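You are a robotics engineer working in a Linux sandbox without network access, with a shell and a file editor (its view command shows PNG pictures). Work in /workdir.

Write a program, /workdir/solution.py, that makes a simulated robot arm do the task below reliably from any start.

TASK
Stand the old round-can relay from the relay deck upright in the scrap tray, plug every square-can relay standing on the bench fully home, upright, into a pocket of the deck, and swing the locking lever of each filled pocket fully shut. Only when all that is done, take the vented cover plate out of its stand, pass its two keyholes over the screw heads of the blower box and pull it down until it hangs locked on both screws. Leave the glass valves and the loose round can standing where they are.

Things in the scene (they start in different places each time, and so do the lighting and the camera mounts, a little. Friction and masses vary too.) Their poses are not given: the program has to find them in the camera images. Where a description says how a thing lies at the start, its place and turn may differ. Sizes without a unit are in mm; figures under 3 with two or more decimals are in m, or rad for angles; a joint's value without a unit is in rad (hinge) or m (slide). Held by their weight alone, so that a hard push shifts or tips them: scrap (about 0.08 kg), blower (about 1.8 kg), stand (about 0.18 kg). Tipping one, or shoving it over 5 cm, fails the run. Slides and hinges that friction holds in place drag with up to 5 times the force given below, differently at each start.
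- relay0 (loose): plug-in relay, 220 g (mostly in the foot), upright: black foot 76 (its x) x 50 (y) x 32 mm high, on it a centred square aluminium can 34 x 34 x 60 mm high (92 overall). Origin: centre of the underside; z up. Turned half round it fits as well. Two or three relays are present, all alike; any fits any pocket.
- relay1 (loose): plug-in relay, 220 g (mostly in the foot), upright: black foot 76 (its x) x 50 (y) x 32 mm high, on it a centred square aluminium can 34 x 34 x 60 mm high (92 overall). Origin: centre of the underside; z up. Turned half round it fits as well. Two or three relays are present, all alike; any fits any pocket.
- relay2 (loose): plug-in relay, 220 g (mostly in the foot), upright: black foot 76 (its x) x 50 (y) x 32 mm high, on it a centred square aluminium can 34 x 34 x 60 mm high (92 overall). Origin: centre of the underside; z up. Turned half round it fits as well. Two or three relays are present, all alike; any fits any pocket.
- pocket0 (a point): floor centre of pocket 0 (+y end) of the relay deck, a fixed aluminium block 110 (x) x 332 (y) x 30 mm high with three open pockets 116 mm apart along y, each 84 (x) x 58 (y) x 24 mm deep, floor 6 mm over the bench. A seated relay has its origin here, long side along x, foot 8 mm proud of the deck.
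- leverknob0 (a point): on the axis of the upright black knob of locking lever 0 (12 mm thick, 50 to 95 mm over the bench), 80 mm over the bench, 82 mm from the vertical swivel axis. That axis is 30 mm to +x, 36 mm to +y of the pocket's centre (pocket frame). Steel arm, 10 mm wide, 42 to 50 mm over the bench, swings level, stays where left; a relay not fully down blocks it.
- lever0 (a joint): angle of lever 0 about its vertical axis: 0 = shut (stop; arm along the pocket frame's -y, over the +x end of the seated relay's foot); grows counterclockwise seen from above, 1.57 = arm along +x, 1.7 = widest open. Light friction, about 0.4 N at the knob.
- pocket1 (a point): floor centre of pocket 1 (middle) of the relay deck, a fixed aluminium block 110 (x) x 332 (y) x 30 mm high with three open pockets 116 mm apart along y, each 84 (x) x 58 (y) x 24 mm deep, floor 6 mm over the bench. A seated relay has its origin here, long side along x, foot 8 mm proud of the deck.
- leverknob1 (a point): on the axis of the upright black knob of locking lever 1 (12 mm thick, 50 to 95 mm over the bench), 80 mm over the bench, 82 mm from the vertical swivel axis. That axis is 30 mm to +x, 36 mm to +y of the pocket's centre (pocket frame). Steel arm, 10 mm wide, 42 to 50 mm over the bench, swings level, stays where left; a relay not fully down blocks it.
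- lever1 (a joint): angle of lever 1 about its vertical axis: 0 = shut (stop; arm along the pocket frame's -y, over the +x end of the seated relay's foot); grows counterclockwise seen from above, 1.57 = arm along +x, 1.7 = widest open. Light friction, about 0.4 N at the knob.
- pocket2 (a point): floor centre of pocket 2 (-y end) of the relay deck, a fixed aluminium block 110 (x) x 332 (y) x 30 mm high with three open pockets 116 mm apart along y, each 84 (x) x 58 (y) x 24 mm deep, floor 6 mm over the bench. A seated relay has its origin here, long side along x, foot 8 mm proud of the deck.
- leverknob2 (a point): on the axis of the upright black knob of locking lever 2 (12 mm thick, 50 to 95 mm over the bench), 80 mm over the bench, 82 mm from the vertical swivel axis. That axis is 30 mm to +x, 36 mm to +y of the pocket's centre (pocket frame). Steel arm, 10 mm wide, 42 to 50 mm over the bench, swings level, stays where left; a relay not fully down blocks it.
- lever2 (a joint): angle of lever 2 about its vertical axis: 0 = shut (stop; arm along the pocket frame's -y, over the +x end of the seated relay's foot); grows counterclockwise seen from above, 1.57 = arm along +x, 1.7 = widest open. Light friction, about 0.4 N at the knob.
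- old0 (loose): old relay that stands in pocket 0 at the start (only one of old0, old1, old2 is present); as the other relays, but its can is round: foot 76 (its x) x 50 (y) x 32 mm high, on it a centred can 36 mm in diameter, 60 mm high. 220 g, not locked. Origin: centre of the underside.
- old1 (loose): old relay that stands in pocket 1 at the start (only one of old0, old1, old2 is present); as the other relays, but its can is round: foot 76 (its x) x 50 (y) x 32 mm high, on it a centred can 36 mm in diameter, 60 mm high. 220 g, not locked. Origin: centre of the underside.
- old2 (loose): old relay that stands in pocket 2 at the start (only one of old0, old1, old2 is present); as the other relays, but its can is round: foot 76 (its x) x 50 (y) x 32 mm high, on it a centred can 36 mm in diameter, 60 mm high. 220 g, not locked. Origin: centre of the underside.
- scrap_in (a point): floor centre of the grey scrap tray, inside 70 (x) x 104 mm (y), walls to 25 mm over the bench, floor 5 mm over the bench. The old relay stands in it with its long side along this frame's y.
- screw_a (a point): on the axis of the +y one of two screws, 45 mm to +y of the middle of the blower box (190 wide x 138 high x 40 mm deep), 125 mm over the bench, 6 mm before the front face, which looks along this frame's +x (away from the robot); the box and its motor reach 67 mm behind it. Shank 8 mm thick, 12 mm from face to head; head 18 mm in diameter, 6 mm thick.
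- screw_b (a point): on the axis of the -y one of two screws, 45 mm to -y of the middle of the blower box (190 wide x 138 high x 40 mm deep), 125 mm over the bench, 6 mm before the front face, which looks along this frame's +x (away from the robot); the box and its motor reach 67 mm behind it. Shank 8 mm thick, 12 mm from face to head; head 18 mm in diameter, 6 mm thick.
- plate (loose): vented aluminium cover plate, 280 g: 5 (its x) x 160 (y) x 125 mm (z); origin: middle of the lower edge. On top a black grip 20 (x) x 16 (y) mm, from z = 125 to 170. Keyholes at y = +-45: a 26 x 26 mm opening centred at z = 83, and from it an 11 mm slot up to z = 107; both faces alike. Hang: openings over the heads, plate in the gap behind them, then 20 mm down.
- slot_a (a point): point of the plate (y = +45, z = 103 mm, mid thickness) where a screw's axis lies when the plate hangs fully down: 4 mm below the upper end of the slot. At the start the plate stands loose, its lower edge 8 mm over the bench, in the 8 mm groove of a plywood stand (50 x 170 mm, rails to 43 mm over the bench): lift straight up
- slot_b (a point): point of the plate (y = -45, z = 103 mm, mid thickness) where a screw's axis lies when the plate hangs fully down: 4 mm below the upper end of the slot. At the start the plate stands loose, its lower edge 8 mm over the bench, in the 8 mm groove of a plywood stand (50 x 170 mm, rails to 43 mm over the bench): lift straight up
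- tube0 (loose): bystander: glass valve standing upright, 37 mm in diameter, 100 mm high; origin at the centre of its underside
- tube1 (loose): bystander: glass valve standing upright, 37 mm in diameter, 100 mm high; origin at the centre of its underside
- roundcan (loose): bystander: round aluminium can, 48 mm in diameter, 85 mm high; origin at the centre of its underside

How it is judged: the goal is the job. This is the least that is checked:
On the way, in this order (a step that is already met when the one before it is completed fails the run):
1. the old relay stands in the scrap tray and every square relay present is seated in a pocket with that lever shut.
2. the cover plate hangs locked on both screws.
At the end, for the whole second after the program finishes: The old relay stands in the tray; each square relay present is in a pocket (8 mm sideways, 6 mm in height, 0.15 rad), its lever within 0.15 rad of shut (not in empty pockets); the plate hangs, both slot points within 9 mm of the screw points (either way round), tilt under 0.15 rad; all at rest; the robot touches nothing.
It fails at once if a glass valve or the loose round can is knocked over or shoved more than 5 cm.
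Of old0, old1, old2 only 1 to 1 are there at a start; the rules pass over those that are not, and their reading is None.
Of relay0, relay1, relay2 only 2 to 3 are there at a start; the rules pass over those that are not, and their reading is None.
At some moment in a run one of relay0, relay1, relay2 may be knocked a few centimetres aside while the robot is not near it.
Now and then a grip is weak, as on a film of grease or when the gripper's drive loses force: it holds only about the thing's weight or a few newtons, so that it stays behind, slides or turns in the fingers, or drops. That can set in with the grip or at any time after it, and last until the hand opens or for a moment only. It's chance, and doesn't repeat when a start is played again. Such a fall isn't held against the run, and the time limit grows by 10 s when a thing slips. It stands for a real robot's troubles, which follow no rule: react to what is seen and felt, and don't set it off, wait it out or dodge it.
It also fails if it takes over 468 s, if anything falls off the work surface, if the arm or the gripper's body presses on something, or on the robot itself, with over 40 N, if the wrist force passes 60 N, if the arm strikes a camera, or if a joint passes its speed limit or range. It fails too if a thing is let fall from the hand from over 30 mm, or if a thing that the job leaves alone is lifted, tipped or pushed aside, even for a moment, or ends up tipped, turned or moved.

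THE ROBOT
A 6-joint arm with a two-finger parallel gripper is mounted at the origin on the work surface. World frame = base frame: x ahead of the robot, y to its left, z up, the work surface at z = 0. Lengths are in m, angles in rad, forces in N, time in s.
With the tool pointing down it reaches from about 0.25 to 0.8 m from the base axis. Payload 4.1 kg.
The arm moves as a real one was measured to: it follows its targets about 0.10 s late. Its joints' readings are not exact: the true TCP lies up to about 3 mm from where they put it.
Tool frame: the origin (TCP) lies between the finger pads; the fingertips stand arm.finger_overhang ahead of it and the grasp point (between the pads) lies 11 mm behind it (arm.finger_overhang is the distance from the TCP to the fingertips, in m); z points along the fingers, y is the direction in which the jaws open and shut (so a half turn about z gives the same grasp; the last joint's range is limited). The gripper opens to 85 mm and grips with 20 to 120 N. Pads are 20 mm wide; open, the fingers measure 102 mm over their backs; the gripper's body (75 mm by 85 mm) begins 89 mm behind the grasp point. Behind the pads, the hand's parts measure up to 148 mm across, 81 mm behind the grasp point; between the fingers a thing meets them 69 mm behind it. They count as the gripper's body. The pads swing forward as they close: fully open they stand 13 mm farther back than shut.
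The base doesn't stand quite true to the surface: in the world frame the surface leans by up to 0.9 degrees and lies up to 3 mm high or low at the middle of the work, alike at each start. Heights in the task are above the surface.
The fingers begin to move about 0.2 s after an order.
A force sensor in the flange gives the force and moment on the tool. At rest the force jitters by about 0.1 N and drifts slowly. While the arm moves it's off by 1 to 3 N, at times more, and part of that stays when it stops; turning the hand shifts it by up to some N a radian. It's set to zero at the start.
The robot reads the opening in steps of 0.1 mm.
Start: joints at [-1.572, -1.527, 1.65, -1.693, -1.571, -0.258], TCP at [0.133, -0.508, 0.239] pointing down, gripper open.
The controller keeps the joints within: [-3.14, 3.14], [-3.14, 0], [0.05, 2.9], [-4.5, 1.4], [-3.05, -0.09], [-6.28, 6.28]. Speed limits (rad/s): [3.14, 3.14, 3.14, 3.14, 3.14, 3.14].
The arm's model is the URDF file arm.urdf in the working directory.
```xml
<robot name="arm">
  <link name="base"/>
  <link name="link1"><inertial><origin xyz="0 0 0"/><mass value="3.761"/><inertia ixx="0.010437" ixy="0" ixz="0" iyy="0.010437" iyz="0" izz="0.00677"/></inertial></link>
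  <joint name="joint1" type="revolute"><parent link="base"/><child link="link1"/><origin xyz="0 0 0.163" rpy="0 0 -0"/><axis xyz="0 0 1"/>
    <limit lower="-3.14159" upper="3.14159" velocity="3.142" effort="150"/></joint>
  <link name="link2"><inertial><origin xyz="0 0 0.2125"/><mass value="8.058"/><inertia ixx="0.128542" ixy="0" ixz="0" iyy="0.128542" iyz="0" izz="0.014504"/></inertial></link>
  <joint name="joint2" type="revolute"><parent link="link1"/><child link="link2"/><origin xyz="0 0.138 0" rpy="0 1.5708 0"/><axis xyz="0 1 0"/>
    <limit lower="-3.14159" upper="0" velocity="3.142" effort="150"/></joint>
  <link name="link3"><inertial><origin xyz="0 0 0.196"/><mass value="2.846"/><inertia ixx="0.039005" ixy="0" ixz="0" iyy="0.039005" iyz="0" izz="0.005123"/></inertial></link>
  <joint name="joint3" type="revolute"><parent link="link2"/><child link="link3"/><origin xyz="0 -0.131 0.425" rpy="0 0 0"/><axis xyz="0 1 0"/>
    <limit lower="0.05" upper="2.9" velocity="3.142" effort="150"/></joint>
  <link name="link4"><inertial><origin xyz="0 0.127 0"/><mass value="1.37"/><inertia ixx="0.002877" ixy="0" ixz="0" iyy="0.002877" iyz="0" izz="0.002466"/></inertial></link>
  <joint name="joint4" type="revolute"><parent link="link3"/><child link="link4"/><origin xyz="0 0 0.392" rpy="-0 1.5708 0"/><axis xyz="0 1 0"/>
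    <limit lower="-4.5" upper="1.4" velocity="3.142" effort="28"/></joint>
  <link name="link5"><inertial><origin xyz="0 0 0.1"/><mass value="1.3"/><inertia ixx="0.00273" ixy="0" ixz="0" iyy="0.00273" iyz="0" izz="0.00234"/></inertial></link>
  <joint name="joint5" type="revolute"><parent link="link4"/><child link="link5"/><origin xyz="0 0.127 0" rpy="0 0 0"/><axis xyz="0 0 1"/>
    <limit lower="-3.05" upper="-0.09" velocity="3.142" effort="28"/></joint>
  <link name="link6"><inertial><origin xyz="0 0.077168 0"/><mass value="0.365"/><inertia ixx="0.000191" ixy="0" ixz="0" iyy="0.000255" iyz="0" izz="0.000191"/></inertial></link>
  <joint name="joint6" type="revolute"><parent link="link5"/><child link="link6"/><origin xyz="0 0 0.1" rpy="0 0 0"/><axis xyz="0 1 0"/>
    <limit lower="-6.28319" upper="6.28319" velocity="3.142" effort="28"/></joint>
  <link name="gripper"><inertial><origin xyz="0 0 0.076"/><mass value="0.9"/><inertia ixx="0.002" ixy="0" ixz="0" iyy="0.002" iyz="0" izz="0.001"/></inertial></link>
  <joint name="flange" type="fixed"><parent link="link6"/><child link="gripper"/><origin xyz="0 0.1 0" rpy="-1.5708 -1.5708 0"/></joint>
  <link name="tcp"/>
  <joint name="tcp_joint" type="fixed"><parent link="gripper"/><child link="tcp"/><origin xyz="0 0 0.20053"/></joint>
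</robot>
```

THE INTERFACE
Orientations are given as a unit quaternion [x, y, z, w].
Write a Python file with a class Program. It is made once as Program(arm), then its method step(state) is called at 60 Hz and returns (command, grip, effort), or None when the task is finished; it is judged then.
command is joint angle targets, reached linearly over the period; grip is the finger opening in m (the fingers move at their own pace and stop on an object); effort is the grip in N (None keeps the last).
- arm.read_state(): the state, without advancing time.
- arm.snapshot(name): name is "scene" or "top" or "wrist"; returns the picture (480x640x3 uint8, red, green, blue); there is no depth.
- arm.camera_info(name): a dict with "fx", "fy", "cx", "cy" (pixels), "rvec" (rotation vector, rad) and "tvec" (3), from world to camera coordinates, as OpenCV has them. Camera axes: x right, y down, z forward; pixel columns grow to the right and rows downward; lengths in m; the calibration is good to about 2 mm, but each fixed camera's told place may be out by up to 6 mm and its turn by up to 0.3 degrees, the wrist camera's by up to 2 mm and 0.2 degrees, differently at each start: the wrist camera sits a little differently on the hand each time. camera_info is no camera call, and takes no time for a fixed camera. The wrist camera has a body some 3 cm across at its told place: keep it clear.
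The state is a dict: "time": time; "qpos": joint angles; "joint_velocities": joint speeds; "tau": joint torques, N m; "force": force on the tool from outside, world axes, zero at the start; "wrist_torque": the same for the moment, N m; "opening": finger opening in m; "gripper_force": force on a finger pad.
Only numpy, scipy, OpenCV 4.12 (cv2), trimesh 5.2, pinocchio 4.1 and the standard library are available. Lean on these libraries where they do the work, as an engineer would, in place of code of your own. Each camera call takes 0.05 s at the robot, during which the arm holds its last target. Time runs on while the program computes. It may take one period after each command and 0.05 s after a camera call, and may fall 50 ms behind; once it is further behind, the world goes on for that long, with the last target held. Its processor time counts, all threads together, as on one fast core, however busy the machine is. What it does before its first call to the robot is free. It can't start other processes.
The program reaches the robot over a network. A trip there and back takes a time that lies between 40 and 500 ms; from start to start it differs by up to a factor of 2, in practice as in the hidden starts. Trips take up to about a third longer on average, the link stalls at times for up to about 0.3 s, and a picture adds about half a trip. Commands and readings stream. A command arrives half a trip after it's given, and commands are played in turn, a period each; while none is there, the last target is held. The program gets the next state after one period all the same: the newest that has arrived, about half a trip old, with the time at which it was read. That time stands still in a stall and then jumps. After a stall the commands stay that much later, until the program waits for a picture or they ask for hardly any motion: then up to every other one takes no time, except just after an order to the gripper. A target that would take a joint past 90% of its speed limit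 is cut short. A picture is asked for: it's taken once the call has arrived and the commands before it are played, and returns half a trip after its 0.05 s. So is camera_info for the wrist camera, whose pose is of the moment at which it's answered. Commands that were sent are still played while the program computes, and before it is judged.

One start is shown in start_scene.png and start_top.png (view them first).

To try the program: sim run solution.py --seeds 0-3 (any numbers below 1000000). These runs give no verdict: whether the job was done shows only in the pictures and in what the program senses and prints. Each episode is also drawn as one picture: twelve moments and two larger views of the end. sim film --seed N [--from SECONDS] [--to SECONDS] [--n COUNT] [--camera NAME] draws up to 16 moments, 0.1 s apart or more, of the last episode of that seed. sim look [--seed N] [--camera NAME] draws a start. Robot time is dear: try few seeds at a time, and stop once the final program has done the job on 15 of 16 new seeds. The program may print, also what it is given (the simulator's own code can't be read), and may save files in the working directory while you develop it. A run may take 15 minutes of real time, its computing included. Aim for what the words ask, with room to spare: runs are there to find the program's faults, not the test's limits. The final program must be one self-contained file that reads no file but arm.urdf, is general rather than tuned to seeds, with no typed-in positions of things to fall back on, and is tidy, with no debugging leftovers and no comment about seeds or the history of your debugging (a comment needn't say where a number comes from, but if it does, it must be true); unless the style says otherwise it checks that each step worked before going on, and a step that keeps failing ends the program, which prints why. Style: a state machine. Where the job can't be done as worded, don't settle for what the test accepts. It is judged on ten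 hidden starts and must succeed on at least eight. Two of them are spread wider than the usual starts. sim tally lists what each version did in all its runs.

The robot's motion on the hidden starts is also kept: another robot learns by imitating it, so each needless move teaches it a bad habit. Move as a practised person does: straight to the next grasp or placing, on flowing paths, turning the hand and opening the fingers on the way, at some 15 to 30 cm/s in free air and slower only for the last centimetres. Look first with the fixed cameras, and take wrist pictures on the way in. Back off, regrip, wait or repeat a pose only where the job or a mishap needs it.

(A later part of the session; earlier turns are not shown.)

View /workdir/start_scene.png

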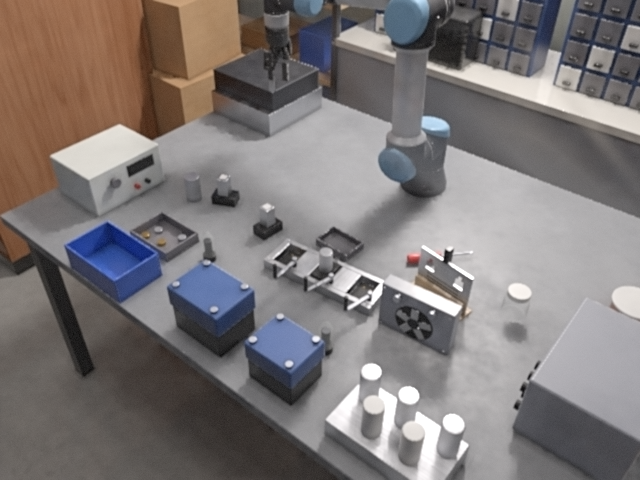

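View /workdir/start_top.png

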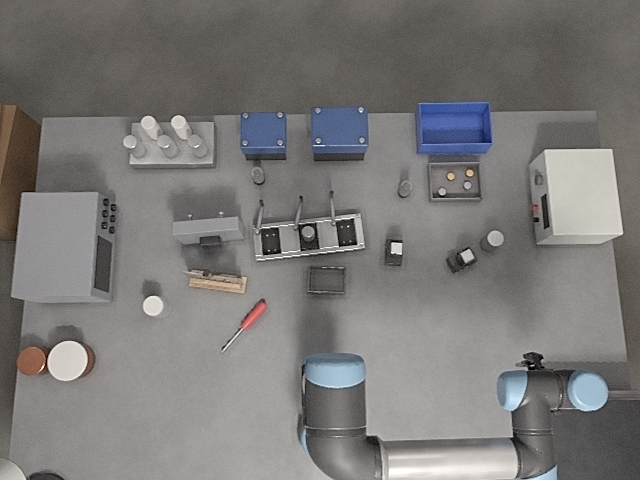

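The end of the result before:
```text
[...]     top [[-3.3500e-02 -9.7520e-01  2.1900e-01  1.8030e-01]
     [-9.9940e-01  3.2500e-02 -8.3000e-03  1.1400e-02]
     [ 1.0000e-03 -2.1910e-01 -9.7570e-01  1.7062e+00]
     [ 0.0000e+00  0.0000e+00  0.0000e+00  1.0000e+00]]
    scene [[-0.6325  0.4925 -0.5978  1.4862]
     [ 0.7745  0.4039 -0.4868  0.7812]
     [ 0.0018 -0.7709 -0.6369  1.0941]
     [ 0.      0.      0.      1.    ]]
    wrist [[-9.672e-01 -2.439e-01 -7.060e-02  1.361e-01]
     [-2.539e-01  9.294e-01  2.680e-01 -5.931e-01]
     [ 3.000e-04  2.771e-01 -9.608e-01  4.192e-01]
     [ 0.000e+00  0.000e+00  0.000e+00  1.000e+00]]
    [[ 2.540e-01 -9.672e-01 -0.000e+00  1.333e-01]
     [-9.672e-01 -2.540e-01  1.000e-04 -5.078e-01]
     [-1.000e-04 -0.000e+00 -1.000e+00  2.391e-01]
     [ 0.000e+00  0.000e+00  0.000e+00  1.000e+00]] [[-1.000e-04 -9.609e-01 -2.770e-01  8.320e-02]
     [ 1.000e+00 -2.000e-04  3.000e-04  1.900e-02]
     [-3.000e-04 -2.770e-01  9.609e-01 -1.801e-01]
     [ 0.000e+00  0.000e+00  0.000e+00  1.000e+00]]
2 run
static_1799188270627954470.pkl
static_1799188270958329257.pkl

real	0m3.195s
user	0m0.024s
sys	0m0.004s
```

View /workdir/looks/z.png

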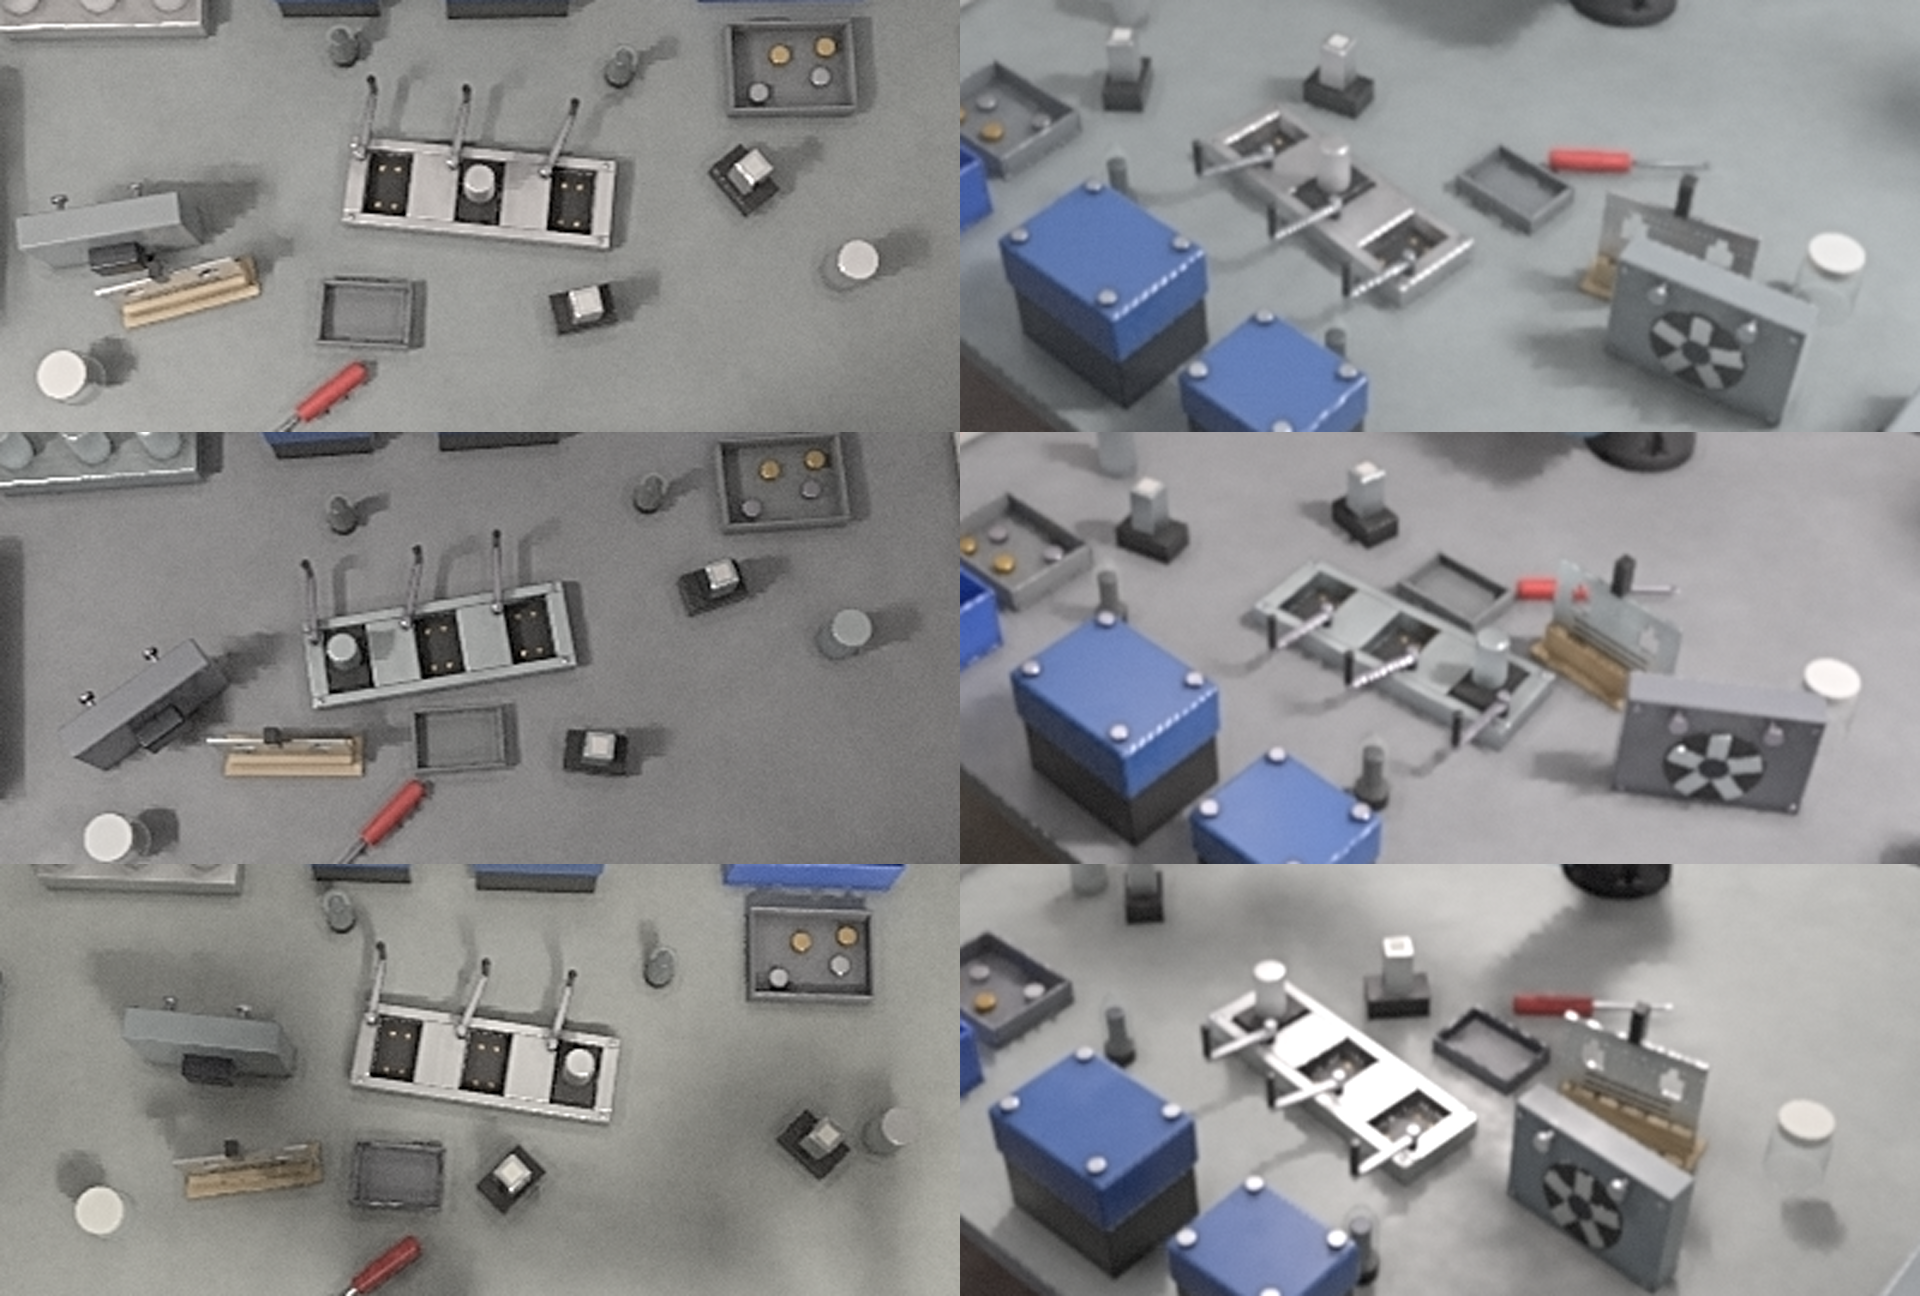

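```bash
cd /workdir; rm data/*; cat > dev/probe1.py <<'E'
import numpy as np, pickle, time, os, cv2, pinocchio as pin
from scipy.spatial.transform import Rotation as Ro
class Program:
    def __init__(s, arm):
        s.arm=arm; s.m=pin.buildModelFromUrdf('arm.urdf'); s.d=s.m.createData(); s.f=s.m.getFrameId('tcp'); s.g=s.run(); s.log=[]; s.grip=0.085
    def fk(s,q):
        pin.framesForwardKinematics(s.m,s.d,q); return s.d.oMf[s.f].copy()
    def ik(s,p):
        T=pin.SE3(Ro.from_euler('ZX',[p[3],np.pi]).as_matrix(),p[:3])
        for _ in range(3):
            e=pin.log6(s.fk(s.q).actInv(T)).vector
            s.q=s.q+np.linalg.solve(pin.computeFrameJacobian(s.m,s.d,s.q,s.f),e)
    def shot(s,c):
        im=s.arm.snapshot(c); st=s.arm.read_state(); s.log.append(dict(name=c,im=im,info=s.arm.camera_info(c),st=st,q=s.q.copy()))
    def run(s):
        s.q=np.array(s.st['qpos'])
        for c in ('top','scene','wrist'): s.shot(c)
        T=s.fk(s.q); p=np.r_[T.translation,np.arctan2(T.rotation[1,0],T.rotation[0,0])]
        for w,g in [((.45,-.32,.22,-.5),.06),((.48,-.2,.17,0),.06),((.56,0,.19,0),.06),((.56,0,.24,-1.5),.034),((.43,.15,.25,0),.016),((.42,.32,.25,0),.045),((.55,.36,.25,0),.045),((.52,.34,.25,1.5),.0)]:
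            w=np.array(w); s.grip=g; n=int(60*max(1,np.linalg.norm(w[:3]-p[:3])/.2,abs(w[3]-p[3])/1.1))
            for i in range(n+20):
                u=min(1,i/n); s.ik(p+(w-p)*u*u*(3-2*u)); yield
            p=w; s.shot('wrist')
        pickle.dump(s.log,open(f'data/survey_{time.time_ns()}.pkl','wb'))
    def step(s, st):
        s.st=st
        try: next(s.g)
        except StopIteration: return None
        return s.q,s.grip,20
E
time sim run dev/probe1.py --seeds 0-3; ls data
python3 -c "
import pickle,glob,cv2,numpy as np
for k,f in enumerate(sorted(glob.glob('data/survey*'))):
  L=pickle.load(open(f,'rb')); im=[l['im'][...,::-1] for l in L[2:]]
  print([np.abs(cv2.imread(f'looks/top_{s}.png')[...,::-1].astype(float)-L[0]['im']).mean().round(1) for s in range(4)])
  cv2.imwrite(f'looks/w{k}.png',np.vstack([np.hstack(im[i*3:i*3+3]) for i in range(3)]))
"
```

View /workdir/looks/w0.png

View /workdir/looks/w3.png

```text
seed 0: ran (21.87 s)
  peaks (forces smoothed over 0.04 s; joint_speed as a share of its limit): {'wrist_N': 2.59, 'joint_speed': 0.53}
seed 1: ran (25.49 s)
  peaks (forces smoothed over 0.04 s; joint_speed as a share of its limit): {'wrist_N': 2.31, 'joint_speed': 0.53}
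seed 2: ran (23.24 s)
  peaks (forces smoothed over 0.04 s; joint_speed as a share of its limit): {'wrist_N': 1.55, 'joint_speed': 0.53}
seed 3: ran (21.81 s)
  peaks (forces smoothed over 0.04 s; joint_speed as a share of its limit): {'wrist_N': 2.52, 'joint_speed': 0.53}
seed 0 drawn, picture: /workdir/pics/film_6_0.png
seed 1 drawn, picture: /workdir/pics/film_6_1.png
seed 2 drawn, picture: /workdir/pics/film_6_2.png
seed 3 drawn, picture: /workdir/pics/film_6_3.png
4 run
survey_1799188341239533576.pkl
survey_1799188341245235930.pkl
survey_1799188342413281555.pkl
survey_1799188342547565471.pkl
[np.float64(28.1), np.float64(33.4), np.float64(27.3), np.float64(3.3)]
[np.float64(3.1), np.float64(22.4), np.float64(27.9), np.float64(28.1)]
[np.float64(22.4), np.float64(3.0), np.float64(32.0), np.float64(33.4)]
[np.float64(27.9), np.float64(32.0), np.float64(3.4), np.float64(27.3)]

real	0m17.269s
user	0m0.026s
sys	0m0.000s
```

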